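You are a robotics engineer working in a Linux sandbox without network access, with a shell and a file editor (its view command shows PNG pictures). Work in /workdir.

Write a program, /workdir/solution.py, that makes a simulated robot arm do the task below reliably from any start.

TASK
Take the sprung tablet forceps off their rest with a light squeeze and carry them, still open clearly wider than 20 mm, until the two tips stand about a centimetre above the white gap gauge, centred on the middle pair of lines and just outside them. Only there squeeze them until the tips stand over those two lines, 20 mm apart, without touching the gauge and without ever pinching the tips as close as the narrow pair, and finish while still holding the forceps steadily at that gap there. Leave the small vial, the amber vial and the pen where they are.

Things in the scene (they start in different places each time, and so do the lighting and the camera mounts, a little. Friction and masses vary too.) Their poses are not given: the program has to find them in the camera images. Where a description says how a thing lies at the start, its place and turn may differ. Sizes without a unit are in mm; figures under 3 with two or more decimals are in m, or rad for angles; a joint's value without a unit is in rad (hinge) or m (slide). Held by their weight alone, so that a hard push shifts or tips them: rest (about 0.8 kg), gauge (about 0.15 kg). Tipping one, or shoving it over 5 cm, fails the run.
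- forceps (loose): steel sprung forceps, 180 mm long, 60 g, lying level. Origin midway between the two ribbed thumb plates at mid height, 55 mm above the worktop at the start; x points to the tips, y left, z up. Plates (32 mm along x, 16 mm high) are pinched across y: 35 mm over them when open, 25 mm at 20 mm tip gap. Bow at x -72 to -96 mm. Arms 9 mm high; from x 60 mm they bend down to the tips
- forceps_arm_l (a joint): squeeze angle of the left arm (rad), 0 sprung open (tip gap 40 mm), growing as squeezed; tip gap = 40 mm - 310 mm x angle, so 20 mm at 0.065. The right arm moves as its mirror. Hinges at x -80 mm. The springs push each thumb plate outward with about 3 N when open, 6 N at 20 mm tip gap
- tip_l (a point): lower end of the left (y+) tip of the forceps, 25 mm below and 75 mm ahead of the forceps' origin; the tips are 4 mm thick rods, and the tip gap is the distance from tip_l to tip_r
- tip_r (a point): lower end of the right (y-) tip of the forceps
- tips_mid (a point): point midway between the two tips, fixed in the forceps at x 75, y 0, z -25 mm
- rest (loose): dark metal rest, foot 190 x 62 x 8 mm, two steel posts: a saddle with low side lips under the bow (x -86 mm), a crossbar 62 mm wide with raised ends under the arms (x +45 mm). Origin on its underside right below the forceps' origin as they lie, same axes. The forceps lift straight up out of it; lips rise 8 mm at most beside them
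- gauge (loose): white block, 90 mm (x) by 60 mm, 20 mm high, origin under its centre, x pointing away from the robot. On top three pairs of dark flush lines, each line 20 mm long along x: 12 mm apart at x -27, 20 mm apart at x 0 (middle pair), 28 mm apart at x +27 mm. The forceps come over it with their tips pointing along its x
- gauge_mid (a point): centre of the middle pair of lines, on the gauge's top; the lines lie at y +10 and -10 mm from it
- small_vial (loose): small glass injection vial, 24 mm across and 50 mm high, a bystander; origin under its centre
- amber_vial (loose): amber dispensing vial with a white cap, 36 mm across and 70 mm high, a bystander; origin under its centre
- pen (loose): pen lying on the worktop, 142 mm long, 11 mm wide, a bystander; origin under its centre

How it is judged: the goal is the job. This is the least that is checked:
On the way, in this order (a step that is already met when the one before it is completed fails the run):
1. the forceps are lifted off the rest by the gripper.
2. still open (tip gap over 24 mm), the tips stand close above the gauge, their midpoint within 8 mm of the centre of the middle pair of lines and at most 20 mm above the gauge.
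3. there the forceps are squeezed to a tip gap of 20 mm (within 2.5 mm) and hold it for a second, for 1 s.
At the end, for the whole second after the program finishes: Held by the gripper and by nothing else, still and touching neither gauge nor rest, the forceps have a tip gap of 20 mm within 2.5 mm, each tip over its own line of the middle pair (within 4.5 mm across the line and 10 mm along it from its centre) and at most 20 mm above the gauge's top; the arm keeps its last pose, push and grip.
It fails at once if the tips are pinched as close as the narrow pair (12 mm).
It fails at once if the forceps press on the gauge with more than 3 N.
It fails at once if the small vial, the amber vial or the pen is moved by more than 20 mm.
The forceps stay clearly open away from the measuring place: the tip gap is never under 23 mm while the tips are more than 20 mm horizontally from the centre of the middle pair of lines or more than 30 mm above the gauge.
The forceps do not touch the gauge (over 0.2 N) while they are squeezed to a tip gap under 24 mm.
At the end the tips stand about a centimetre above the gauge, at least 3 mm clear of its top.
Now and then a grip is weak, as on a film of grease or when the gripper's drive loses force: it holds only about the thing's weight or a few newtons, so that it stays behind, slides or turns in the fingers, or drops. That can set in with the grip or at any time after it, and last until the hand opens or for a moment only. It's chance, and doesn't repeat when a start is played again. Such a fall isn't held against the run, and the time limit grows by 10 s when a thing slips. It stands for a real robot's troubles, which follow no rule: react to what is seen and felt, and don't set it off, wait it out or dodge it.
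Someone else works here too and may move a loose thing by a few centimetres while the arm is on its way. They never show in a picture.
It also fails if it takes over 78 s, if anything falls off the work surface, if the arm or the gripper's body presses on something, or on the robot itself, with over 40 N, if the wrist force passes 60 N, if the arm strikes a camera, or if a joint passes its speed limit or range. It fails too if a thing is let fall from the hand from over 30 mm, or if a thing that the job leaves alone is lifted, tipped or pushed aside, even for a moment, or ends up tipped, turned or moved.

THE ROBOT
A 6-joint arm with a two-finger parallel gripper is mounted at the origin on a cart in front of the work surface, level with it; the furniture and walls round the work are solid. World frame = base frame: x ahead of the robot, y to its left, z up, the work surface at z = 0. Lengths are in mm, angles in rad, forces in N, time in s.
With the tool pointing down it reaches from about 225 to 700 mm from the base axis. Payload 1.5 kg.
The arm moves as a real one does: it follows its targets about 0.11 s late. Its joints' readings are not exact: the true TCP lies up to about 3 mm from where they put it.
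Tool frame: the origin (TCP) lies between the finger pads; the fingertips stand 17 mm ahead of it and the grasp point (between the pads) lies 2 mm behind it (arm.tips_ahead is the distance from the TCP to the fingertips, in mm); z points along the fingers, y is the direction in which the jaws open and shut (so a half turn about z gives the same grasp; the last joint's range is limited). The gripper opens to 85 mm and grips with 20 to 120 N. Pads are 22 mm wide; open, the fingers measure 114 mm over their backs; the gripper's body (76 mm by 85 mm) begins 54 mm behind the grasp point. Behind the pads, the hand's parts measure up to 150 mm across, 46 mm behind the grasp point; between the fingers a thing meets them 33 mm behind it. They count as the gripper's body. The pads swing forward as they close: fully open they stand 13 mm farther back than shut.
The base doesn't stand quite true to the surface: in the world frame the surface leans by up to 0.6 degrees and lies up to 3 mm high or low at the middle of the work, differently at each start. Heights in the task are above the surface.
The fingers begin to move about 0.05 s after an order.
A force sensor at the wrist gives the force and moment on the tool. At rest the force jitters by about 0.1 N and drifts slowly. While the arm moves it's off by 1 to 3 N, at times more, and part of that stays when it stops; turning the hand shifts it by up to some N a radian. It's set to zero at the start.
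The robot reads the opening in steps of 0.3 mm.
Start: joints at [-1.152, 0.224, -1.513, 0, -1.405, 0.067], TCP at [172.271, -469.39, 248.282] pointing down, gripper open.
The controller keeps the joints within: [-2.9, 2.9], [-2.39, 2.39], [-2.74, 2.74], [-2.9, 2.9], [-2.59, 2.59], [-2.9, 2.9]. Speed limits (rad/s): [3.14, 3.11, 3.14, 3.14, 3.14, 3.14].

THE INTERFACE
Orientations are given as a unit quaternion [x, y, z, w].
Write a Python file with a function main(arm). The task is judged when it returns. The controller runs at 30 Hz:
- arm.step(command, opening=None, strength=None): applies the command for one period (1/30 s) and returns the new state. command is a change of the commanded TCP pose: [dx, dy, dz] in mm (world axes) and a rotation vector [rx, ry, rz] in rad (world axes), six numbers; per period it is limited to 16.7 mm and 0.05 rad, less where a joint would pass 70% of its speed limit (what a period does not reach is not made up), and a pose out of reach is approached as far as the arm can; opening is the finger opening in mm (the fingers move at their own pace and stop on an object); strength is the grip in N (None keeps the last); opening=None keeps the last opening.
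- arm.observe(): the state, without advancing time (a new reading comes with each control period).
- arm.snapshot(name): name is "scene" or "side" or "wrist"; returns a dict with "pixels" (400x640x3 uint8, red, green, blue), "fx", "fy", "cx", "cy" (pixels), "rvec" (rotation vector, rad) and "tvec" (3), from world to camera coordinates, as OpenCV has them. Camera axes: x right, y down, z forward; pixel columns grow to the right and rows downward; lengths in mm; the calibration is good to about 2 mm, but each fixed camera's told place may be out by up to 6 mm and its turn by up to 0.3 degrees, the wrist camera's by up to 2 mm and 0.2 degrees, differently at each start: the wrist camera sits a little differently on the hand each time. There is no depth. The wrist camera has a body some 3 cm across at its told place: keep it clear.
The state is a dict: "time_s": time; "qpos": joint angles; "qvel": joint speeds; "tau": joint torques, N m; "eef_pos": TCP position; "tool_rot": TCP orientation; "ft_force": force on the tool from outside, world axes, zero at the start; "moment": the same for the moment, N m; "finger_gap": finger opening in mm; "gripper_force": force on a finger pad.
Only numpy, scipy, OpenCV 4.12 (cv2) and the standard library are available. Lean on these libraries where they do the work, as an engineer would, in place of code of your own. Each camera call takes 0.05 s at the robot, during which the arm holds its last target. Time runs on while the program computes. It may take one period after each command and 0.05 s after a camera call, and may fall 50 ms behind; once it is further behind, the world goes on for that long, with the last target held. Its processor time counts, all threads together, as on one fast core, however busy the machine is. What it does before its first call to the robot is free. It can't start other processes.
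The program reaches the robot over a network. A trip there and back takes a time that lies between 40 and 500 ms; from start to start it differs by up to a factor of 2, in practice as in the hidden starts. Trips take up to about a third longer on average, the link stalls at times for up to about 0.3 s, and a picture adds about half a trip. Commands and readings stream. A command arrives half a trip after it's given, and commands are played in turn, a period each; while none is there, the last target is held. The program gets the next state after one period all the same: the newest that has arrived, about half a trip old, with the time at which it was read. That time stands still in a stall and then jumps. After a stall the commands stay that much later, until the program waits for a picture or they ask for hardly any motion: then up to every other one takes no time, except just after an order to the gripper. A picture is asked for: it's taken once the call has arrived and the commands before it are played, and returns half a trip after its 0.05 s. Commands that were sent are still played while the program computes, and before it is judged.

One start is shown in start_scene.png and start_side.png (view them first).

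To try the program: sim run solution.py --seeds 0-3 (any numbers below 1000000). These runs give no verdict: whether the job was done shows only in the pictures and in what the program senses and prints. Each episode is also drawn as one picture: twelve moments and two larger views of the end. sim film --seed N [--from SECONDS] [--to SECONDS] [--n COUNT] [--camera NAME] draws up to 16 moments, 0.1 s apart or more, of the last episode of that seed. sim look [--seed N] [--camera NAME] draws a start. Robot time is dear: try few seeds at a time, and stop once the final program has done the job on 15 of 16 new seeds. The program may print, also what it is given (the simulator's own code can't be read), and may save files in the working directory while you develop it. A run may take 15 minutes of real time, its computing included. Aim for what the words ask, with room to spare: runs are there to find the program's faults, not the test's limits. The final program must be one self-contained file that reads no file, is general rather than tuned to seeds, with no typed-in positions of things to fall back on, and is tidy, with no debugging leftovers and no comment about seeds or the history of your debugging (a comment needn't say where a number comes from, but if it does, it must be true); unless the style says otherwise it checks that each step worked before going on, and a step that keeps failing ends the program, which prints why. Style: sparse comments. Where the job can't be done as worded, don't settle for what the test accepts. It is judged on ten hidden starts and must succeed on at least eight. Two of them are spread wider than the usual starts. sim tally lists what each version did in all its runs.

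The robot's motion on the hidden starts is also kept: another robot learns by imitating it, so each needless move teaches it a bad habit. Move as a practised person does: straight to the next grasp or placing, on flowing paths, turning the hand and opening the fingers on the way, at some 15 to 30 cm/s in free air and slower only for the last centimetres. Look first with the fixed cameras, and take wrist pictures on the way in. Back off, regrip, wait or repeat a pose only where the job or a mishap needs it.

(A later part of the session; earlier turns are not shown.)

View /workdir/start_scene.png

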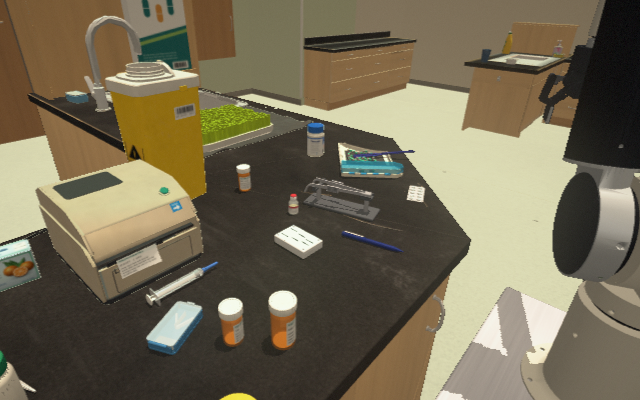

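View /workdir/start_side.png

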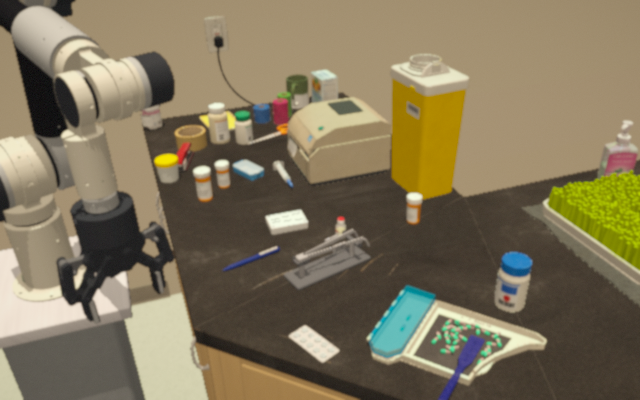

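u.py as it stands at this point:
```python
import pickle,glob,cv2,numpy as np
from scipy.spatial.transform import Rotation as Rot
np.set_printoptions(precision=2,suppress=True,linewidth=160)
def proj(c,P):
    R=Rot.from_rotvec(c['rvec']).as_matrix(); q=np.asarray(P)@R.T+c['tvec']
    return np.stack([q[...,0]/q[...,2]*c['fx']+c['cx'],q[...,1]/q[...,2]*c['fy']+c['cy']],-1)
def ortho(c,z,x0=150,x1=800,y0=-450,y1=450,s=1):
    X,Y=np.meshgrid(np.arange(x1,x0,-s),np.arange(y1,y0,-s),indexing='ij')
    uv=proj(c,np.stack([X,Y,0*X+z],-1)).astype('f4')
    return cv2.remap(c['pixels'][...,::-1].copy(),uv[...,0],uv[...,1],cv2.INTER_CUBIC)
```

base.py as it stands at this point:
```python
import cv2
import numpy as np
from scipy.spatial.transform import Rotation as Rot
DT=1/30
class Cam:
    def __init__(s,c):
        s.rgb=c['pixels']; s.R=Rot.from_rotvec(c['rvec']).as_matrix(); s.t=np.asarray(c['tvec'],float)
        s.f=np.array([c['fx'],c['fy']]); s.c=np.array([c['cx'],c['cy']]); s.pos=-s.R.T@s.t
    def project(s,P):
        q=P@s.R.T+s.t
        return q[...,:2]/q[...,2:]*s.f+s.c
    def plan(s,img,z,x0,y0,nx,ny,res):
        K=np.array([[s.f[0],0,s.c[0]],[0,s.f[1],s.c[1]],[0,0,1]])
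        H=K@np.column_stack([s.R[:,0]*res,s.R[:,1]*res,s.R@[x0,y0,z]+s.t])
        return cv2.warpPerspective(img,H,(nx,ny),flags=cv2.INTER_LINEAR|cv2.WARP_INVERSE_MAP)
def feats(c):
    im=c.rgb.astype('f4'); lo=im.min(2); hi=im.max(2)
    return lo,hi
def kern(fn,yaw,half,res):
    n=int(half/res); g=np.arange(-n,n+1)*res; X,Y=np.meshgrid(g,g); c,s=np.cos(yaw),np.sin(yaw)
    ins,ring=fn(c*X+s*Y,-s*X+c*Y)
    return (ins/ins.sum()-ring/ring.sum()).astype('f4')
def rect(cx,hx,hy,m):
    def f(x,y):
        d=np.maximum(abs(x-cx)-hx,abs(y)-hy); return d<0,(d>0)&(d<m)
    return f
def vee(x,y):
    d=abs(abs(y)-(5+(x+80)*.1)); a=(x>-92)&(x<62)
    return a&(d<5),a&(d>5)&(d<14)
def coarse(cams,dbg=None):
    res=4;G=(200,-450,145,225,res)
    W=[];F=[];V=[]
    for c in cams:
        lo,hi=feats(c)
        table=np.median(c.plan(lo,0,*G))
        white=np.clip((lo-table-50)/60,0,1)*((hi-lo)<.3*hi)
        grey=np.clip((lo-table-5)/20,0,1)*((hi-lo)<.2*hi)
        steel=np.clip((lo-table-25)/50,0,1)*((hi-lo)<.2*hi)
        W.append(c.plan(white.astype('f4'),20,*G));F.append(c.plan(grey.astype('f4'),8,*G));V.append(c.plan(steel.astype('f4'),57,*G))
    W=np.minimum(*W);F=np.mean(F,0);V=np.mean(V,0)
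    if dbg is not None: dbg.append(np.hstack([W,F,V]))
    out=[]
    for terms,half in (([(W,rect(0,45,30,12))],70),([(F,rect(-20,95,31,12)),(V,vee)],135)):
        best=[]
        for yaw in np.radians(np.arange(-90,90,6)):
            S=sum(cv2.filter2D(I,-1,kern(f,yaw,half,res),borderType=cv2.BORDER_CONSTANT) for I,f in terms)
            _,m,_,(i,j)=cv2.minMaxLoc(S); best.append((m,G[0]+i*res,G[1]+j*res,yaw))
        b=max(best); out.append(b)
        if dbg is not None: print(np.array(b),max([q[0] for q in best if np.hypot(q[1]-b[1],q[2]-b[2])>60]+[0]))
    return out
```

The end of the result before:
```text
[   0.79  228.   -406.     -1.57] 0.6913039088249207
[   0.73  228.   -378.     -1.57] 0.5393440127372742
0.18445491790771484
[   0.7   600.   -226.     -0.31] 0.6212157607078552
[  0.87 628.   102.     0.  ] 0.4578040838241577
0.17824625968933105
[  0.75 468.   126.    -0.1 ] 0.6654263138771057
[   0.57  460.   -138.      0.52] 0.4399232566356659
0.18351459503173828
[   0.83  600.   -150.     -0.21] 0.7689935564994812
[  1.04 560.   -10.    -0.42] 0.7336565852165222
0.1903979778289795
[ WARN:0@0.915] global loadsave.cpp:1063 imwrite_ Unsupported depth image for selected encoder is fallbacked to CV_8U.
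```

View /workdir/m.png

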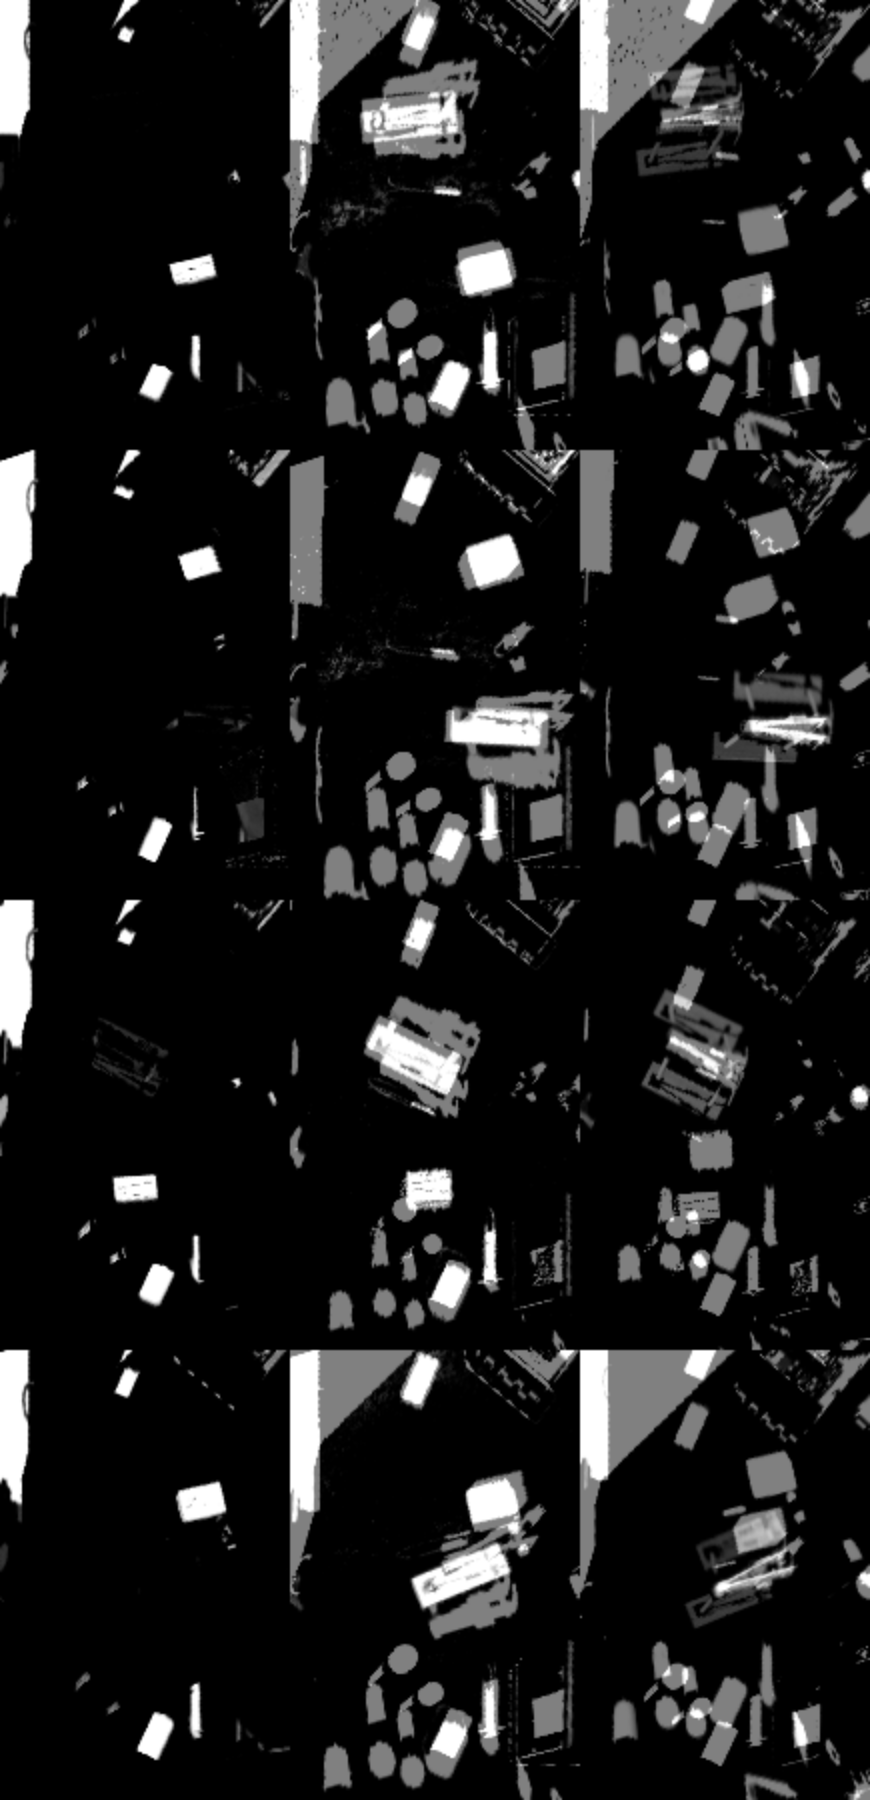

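```bash
cd /workdir; python3 - <<'E'
s=open('base.py').read()
s=s.replace("white=np.clip((lo-table-50)/60,0,1)*((hi-lo)<.3*hi)","im=c.rgb.astype('f4');white=np.clip((lo-table-50)/60,0,1)*((hi-lo)<.3*hi)*(im[...,2]-im[...,0]<.08*hi)")
s=s.replace("grey=np.clip((lo-table-5)/20,0,1)*((hi-lo)<.2*hi)","grey=np.clip((lo-table-5)/15,0,1)*((hi-lo)<.2*hi)*np.clip((190-lo)/40,0,1)")
s=s.replace("F=np.mean(F,0);V=np.mean(V,0)","F=.5*np.mean(F,0)+.5*np.min(F,0);V=.5*np.mean(V,0)+.5*np.min(V,0)").replace("BORDER_CONSTANT","BORDER_REPLICATE")
s=s.replace("import numpy as np","import numpy as np\ncv2.setNumThreads(1)")
open('base.py','w').write(s)
E
python3 -c "
from u import *;from base import *
import time
d=[]
for f in sorted(glob.glob('d/p*')):
    o=pickle.load(open(f,'rb'));t=time.time();coarse([Cam(o['scene']),Cam(o['side'])],d);print(time.time()-t)
"
cp base.py probe2.py; cat >> probe2.py <<'E'
import pickle,os
def down(yaw): return Rot.from_euler('z',yaw)*Rot.from_euler('x',np.pi)
def main(arm):
    s=arm.observe(); P=np.array(s['eef_pos']); R=Rot.from_quat(s['tool_rot']); log=[]
    def snap(n,tag):
        c=arm.snapshot(n); log.append((tag,n,c,arm.observe())); return Cam(c)
    def go(p,r,T,op=None):
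        nonlocal P,R
        p0,r0=P.copy(),R; w=(r*r0.inv()).as_rotvec(); n=int(T/DT)
        for i in range(1,n+1):
            u=i/n;u=u*u*(3-2*u); q=p0+u*(np.array(p)-p0); rr=Rot.from_rotvec(w*u)*r0
            arm.step(np.r_[q-P,(rr*R.inv()).as_rotvec()],op); P,R=q,rr
        for i in range(8): s=arm.step(np.zeros(6))
    g,f=coarse([snap('scene','start'),snap('side','start')]); print(g,f)
    for z in (190,130,95):
        go([f[1],f[2],z],down(f[3]),2.5 if z==190 else .6,60); snap('wrist',f'z{z}'); print(P,arm.observe()['eef_pos'])
    go([f[1],f[2],130],down(f[3]+1.2),1.5); snap('wrist','turn')
    go([f[1],f[2],150],down(f[3]-1.2),2.5); snap('wrist','turn2')
    c,s_=np.cos(g[3]),np.sin(g[3])
    go([g[1]-75*c,g[2]-75*s_,130],down(g[3]),2,30); snap('wrist','gauge')
    pickle.dump((g,f,log),open(f'/workdir/d/q{int(f[1])}.pkl','wb'))
E
sim run probe2.py --seeds 3-4
```

```text
[  0.69 584.    90.    -0.31] 0.4549062252044678
[   0.55  456.   -210.     -0.1 ] 0.26874059438705444
0.18703627586364746
[   0.7   600.   -226.     -0.31] 0
[  1.02 632.   102.     0.  ] 0.3122972249984741
0.18072986602783203
[  0.75 468.   126.    -0.1 ] 0.6394175887107849
[   0.68  456.   -118.      0.63] 0.3111116290092468
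0.18133544921875
[   0.83  600.   -150.     -0.21] 0.7145870327949524
[  1.11 556.   -10.    -0.42] 0.3013877868652344
0.17814040184020996
seed 3: ran (14.32 s, 0.23 s of it while the program computed)
  peaks (forces smoothed over 0.04 s; joint_speed as a share of its limit): {'wrist_N': 1.2, 'joint_speed': 0.44}; upsets: ['gauge was moved 25 mm at 11.3 s']
  printed:
    (0.6913039088249207, 584, 90, np.float64(-0.3141592653589793)) (0.5489203333854675, 456, -210, np.float64(-0.10471975511965978))
    [ 456. -210.  190.] [ 455.90213409 -210.27395107  190.58706494]
    [ 456. -210.  130.] [ 456.4085332  -210.47265981  130.50064636]
    [ 456. -210.   95.] [ 455.88424737 -210.27297558   95.21407938]
seed 4: ran (14.78 s, 0.23 s of it while the program computed)
  peaks (forces smoothed over 0.04 s; joint_speed as a share of its limit): {'wrist_N': 1.25, 'joint_speed': 0.44}
  printed:
    (0.8348722457885742, 600, -150, np.float64(-0.20943951023931956)) (1.107043981552124, 556, -10, np.float64(-0.4188790204786391))
    [556. -10. 190.] [555.87772189 -10.01078228 190.76464483]
    [556. -10. 130.] [555.69031335 -10.29832039 129.71562555]
    [556. -10.  95.] [555.95054306 -10.27983325  95.20961688]
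seed 3 drawn, picture: /workdir/pics/film_6_3.png
seed 4 drawn, picture: /workdir/pics/film_6_4.png
2 run
```

```bash
cd /workdir; python3 -c "
from u import *
for k in (456,556):
    g,f,log=pickle.load(open(f'd/q{k}.pkl','rb'))
    im=[l[2]['pixels'][...,::-1] for l in log[2:]]
    cv2.imwrite(f'm{k}.png',cv2.resize(np.vstack([np.hstack(im[0:2]),np.hstack(im[2:4]),np.hstack(im[4:6])]),None,fx=1.5,fy=1.5,interpolation=cv2.INTER_CUBIC))
"
```

View /workdir/m456.png

View /workdir/m556.png

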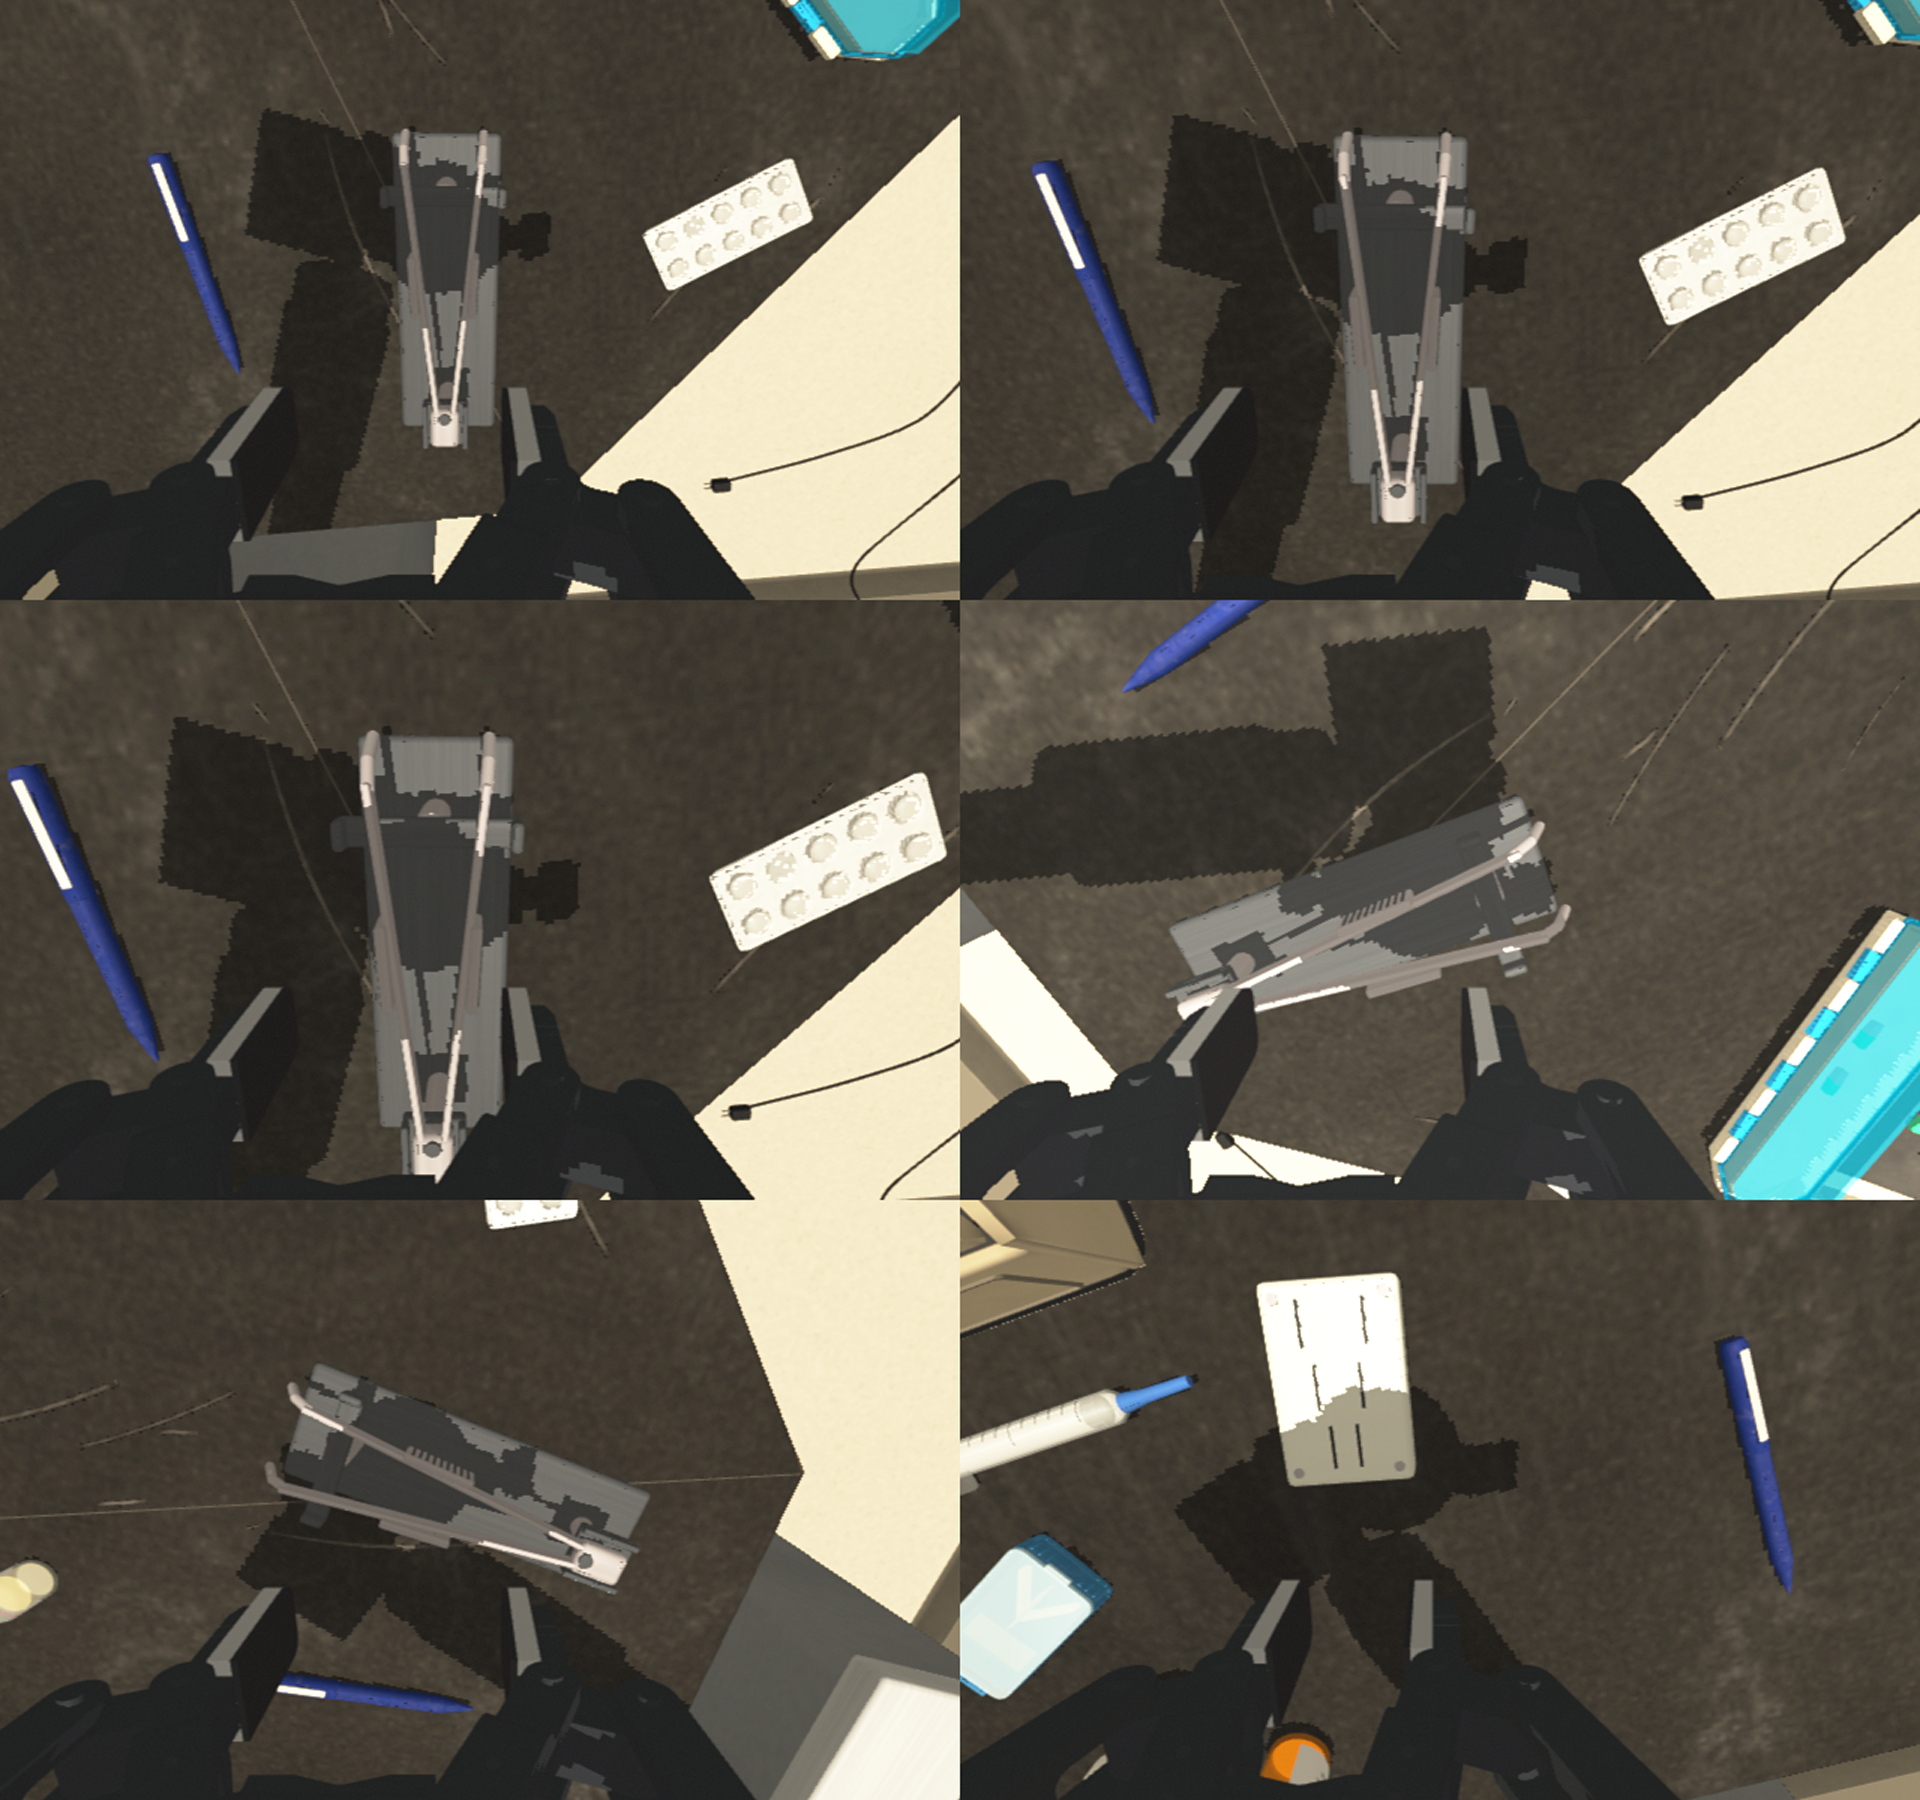

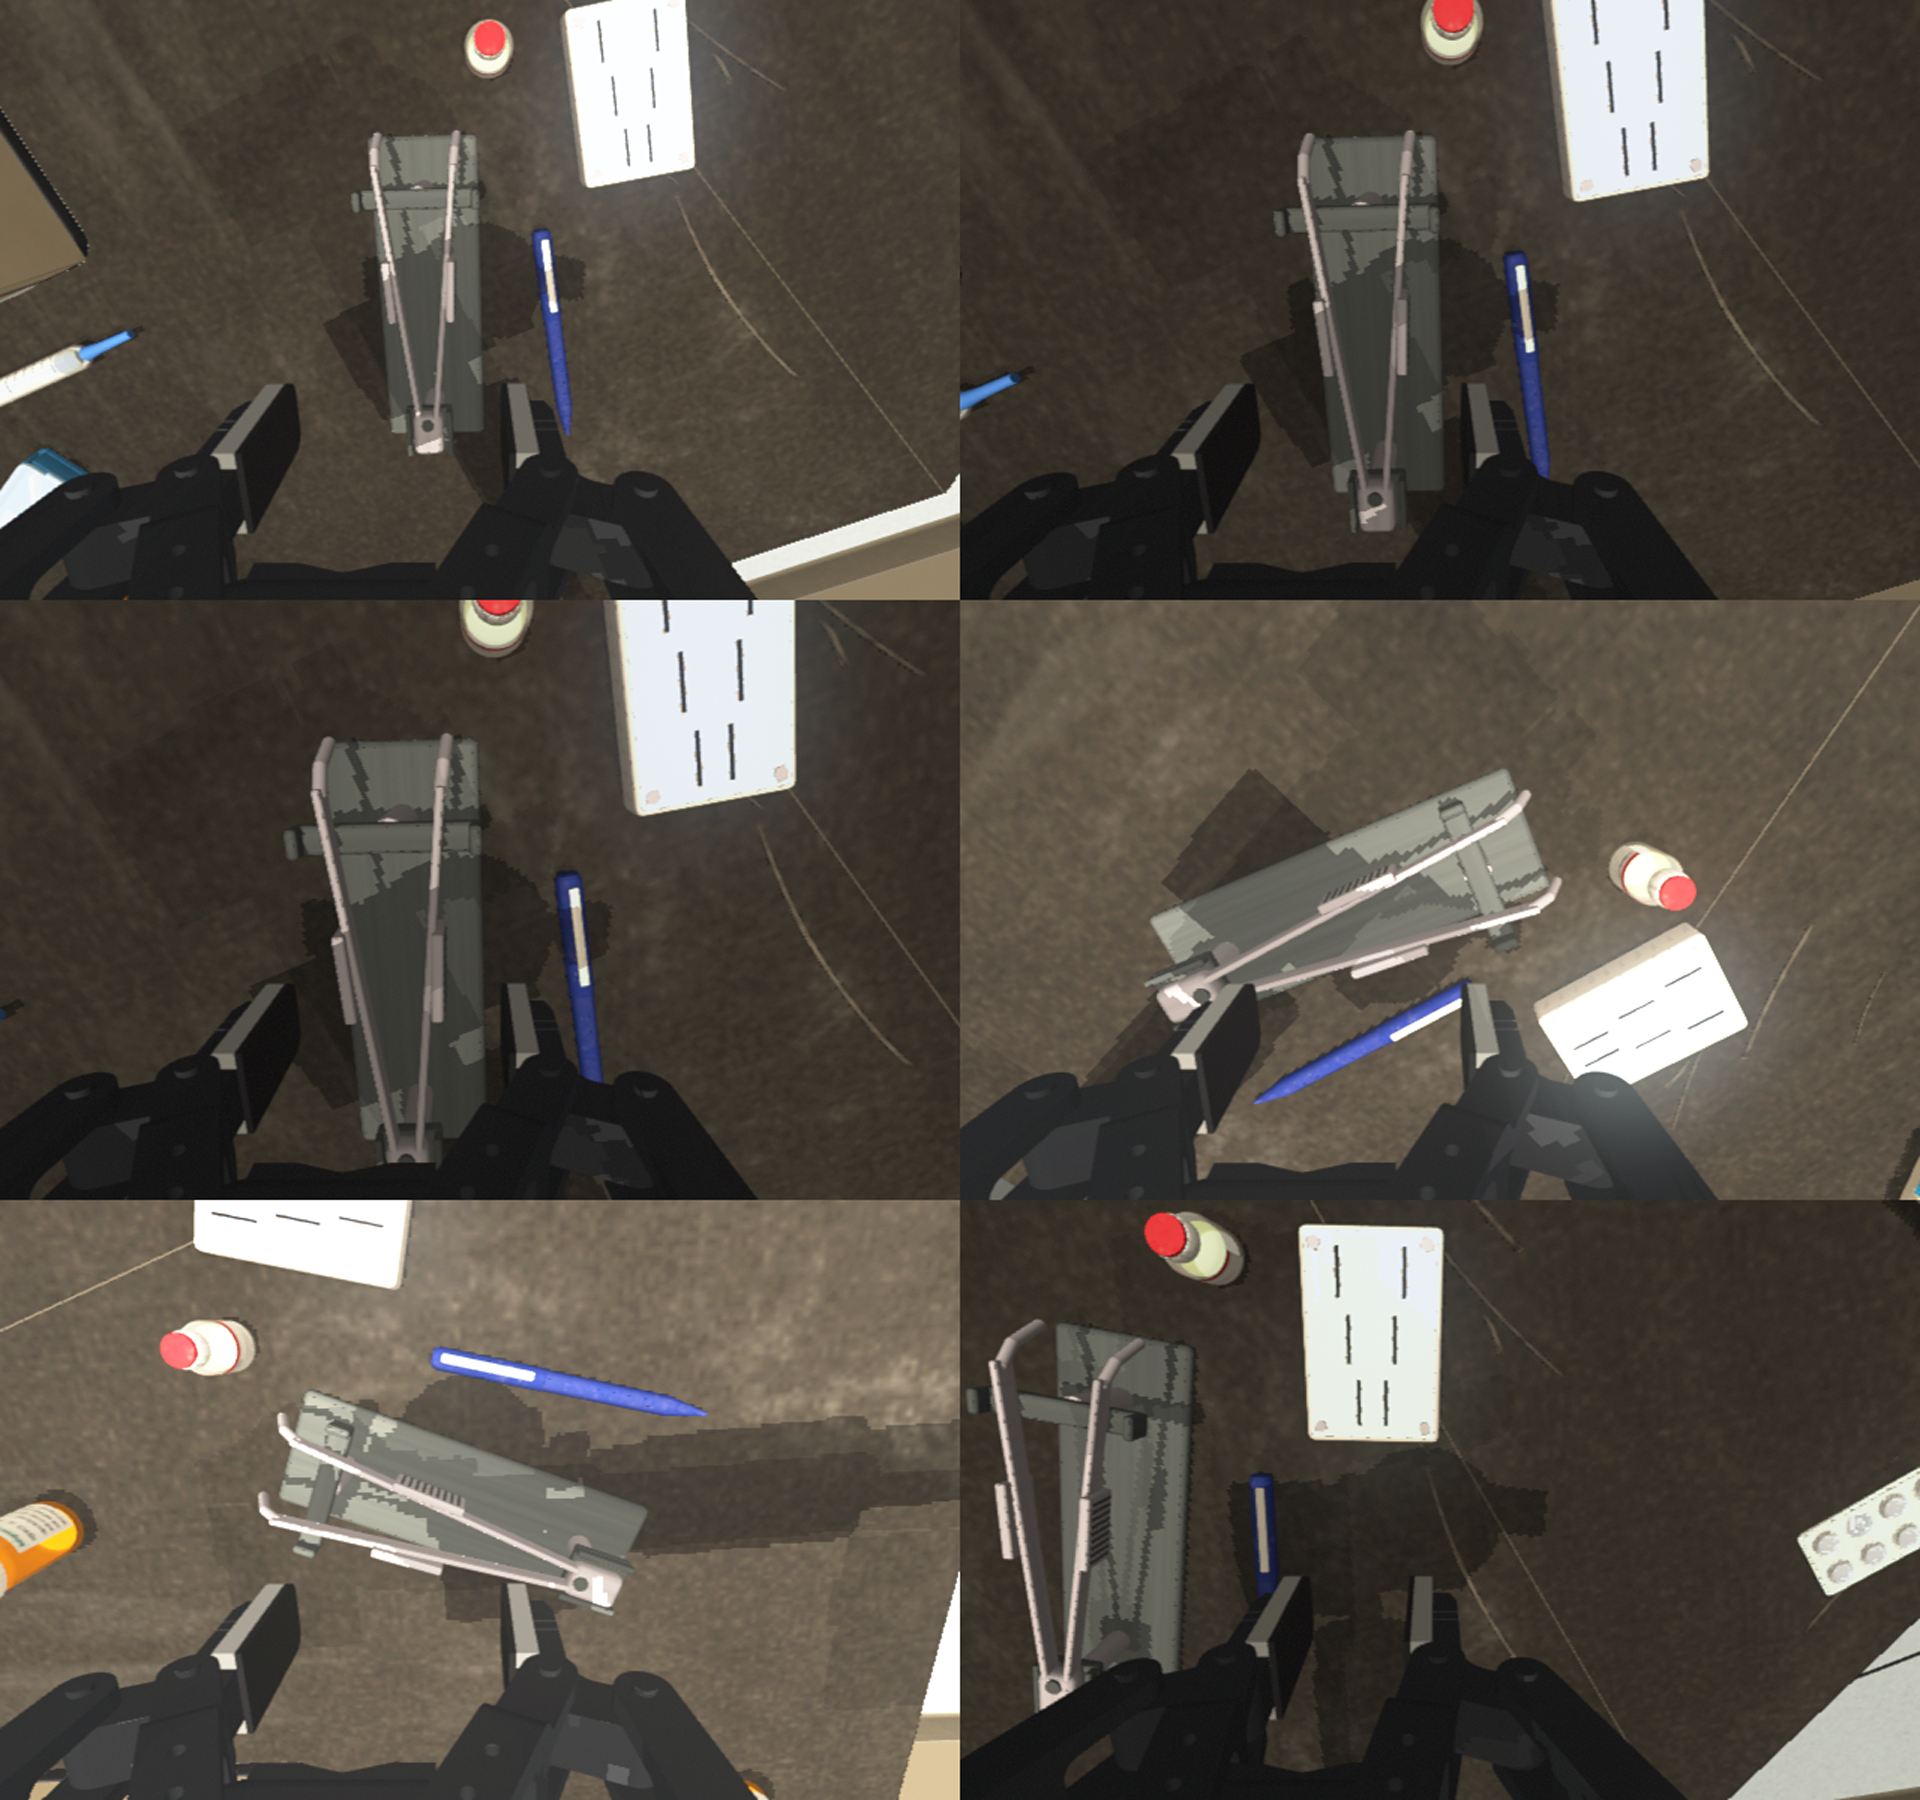

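```bash
cd /workdir; python3 -c "
from u import *
rows=[]
for k in (456,556):
    g,f,log=pickle.load(open(f'd/q{k}.pkl','rb'))
    im=log[4][2]['pixels'][60:400,200:380].astype('f4')
    L=np.log(im+5); m=(L[...,0]+L[...,2])/2-L[...,1]; b=L[...,0]-L[...,2]
    t=lambda a:np.dstack([np.clip(a,0,255)]*3)
    rows.append(np.hstack([im[...,::-1]*1.3,t(128+m*1500),t(128+b*600)]))
cv2.imwrite('m.png',cv2.resize(np.clip(np.vstack(rows),0,255).astype('u1'),None,fx=3,fy=3,interpolation=cv2.INTER_NEAREST))
"
```

View /workdir/m.png

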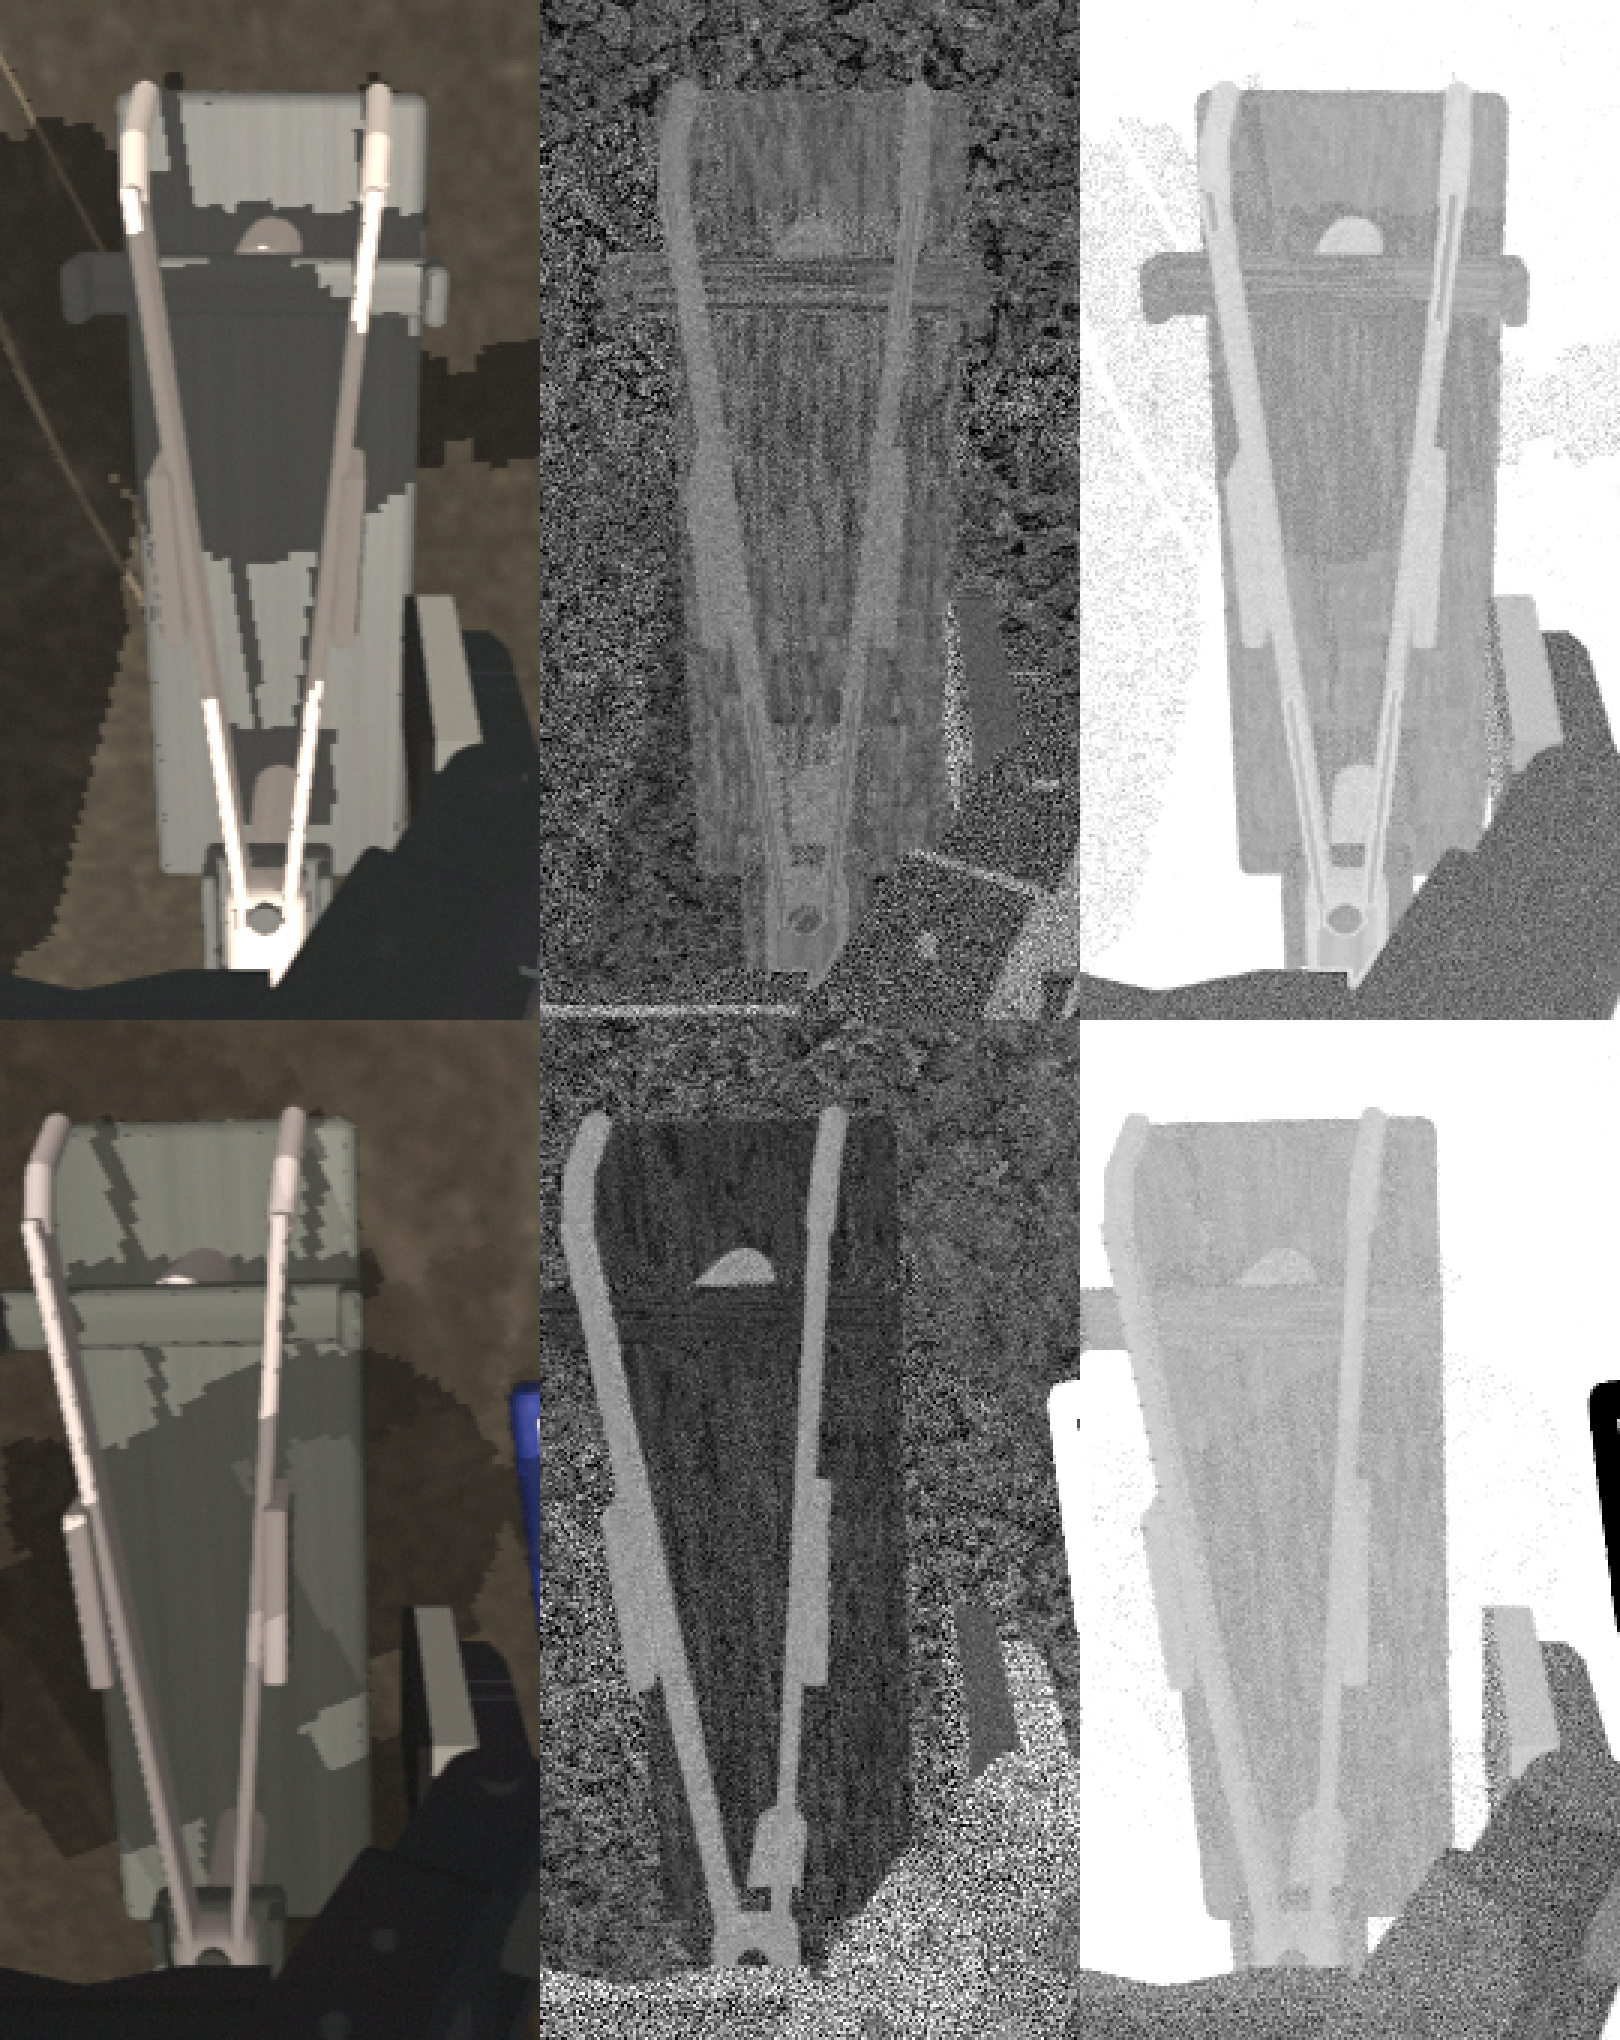

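```bash
cd /workdir; python3 -c "
from u import *;from base import *
rows=[]
for k in (456,556):
    g,f,log=pickle.load(open(f'd/q{k}.pkl','rb'))
    r=[]
    for i in (3,4,5,6):
        c=Cam(log[i][2]);X,Y=np.meshgrid(np.arange(100,-110,-.2),np.arange(45,-45,-.2),indexing='ij')
        P=np.stack([X,Y,0*X],-1)@Rot.from_euler('z',f[3]).as_matrix().T+[f[1],f[2],59.5]
        uv=c.project(P).astype('f4'); im=cv2.remap(c.rgb[...,::-1].copy(),uv[...,0],uv[...,1],cv2.INTER_CUBIC)
        im[::50,::4]=(0,255,0);im[::4,25::50]=(0,255,0);r.append(im)
    rows.append(np.hstack(r))
cv2.imwrite('m.png',np.vstack(rows))
"
```

View /workdir/m.png

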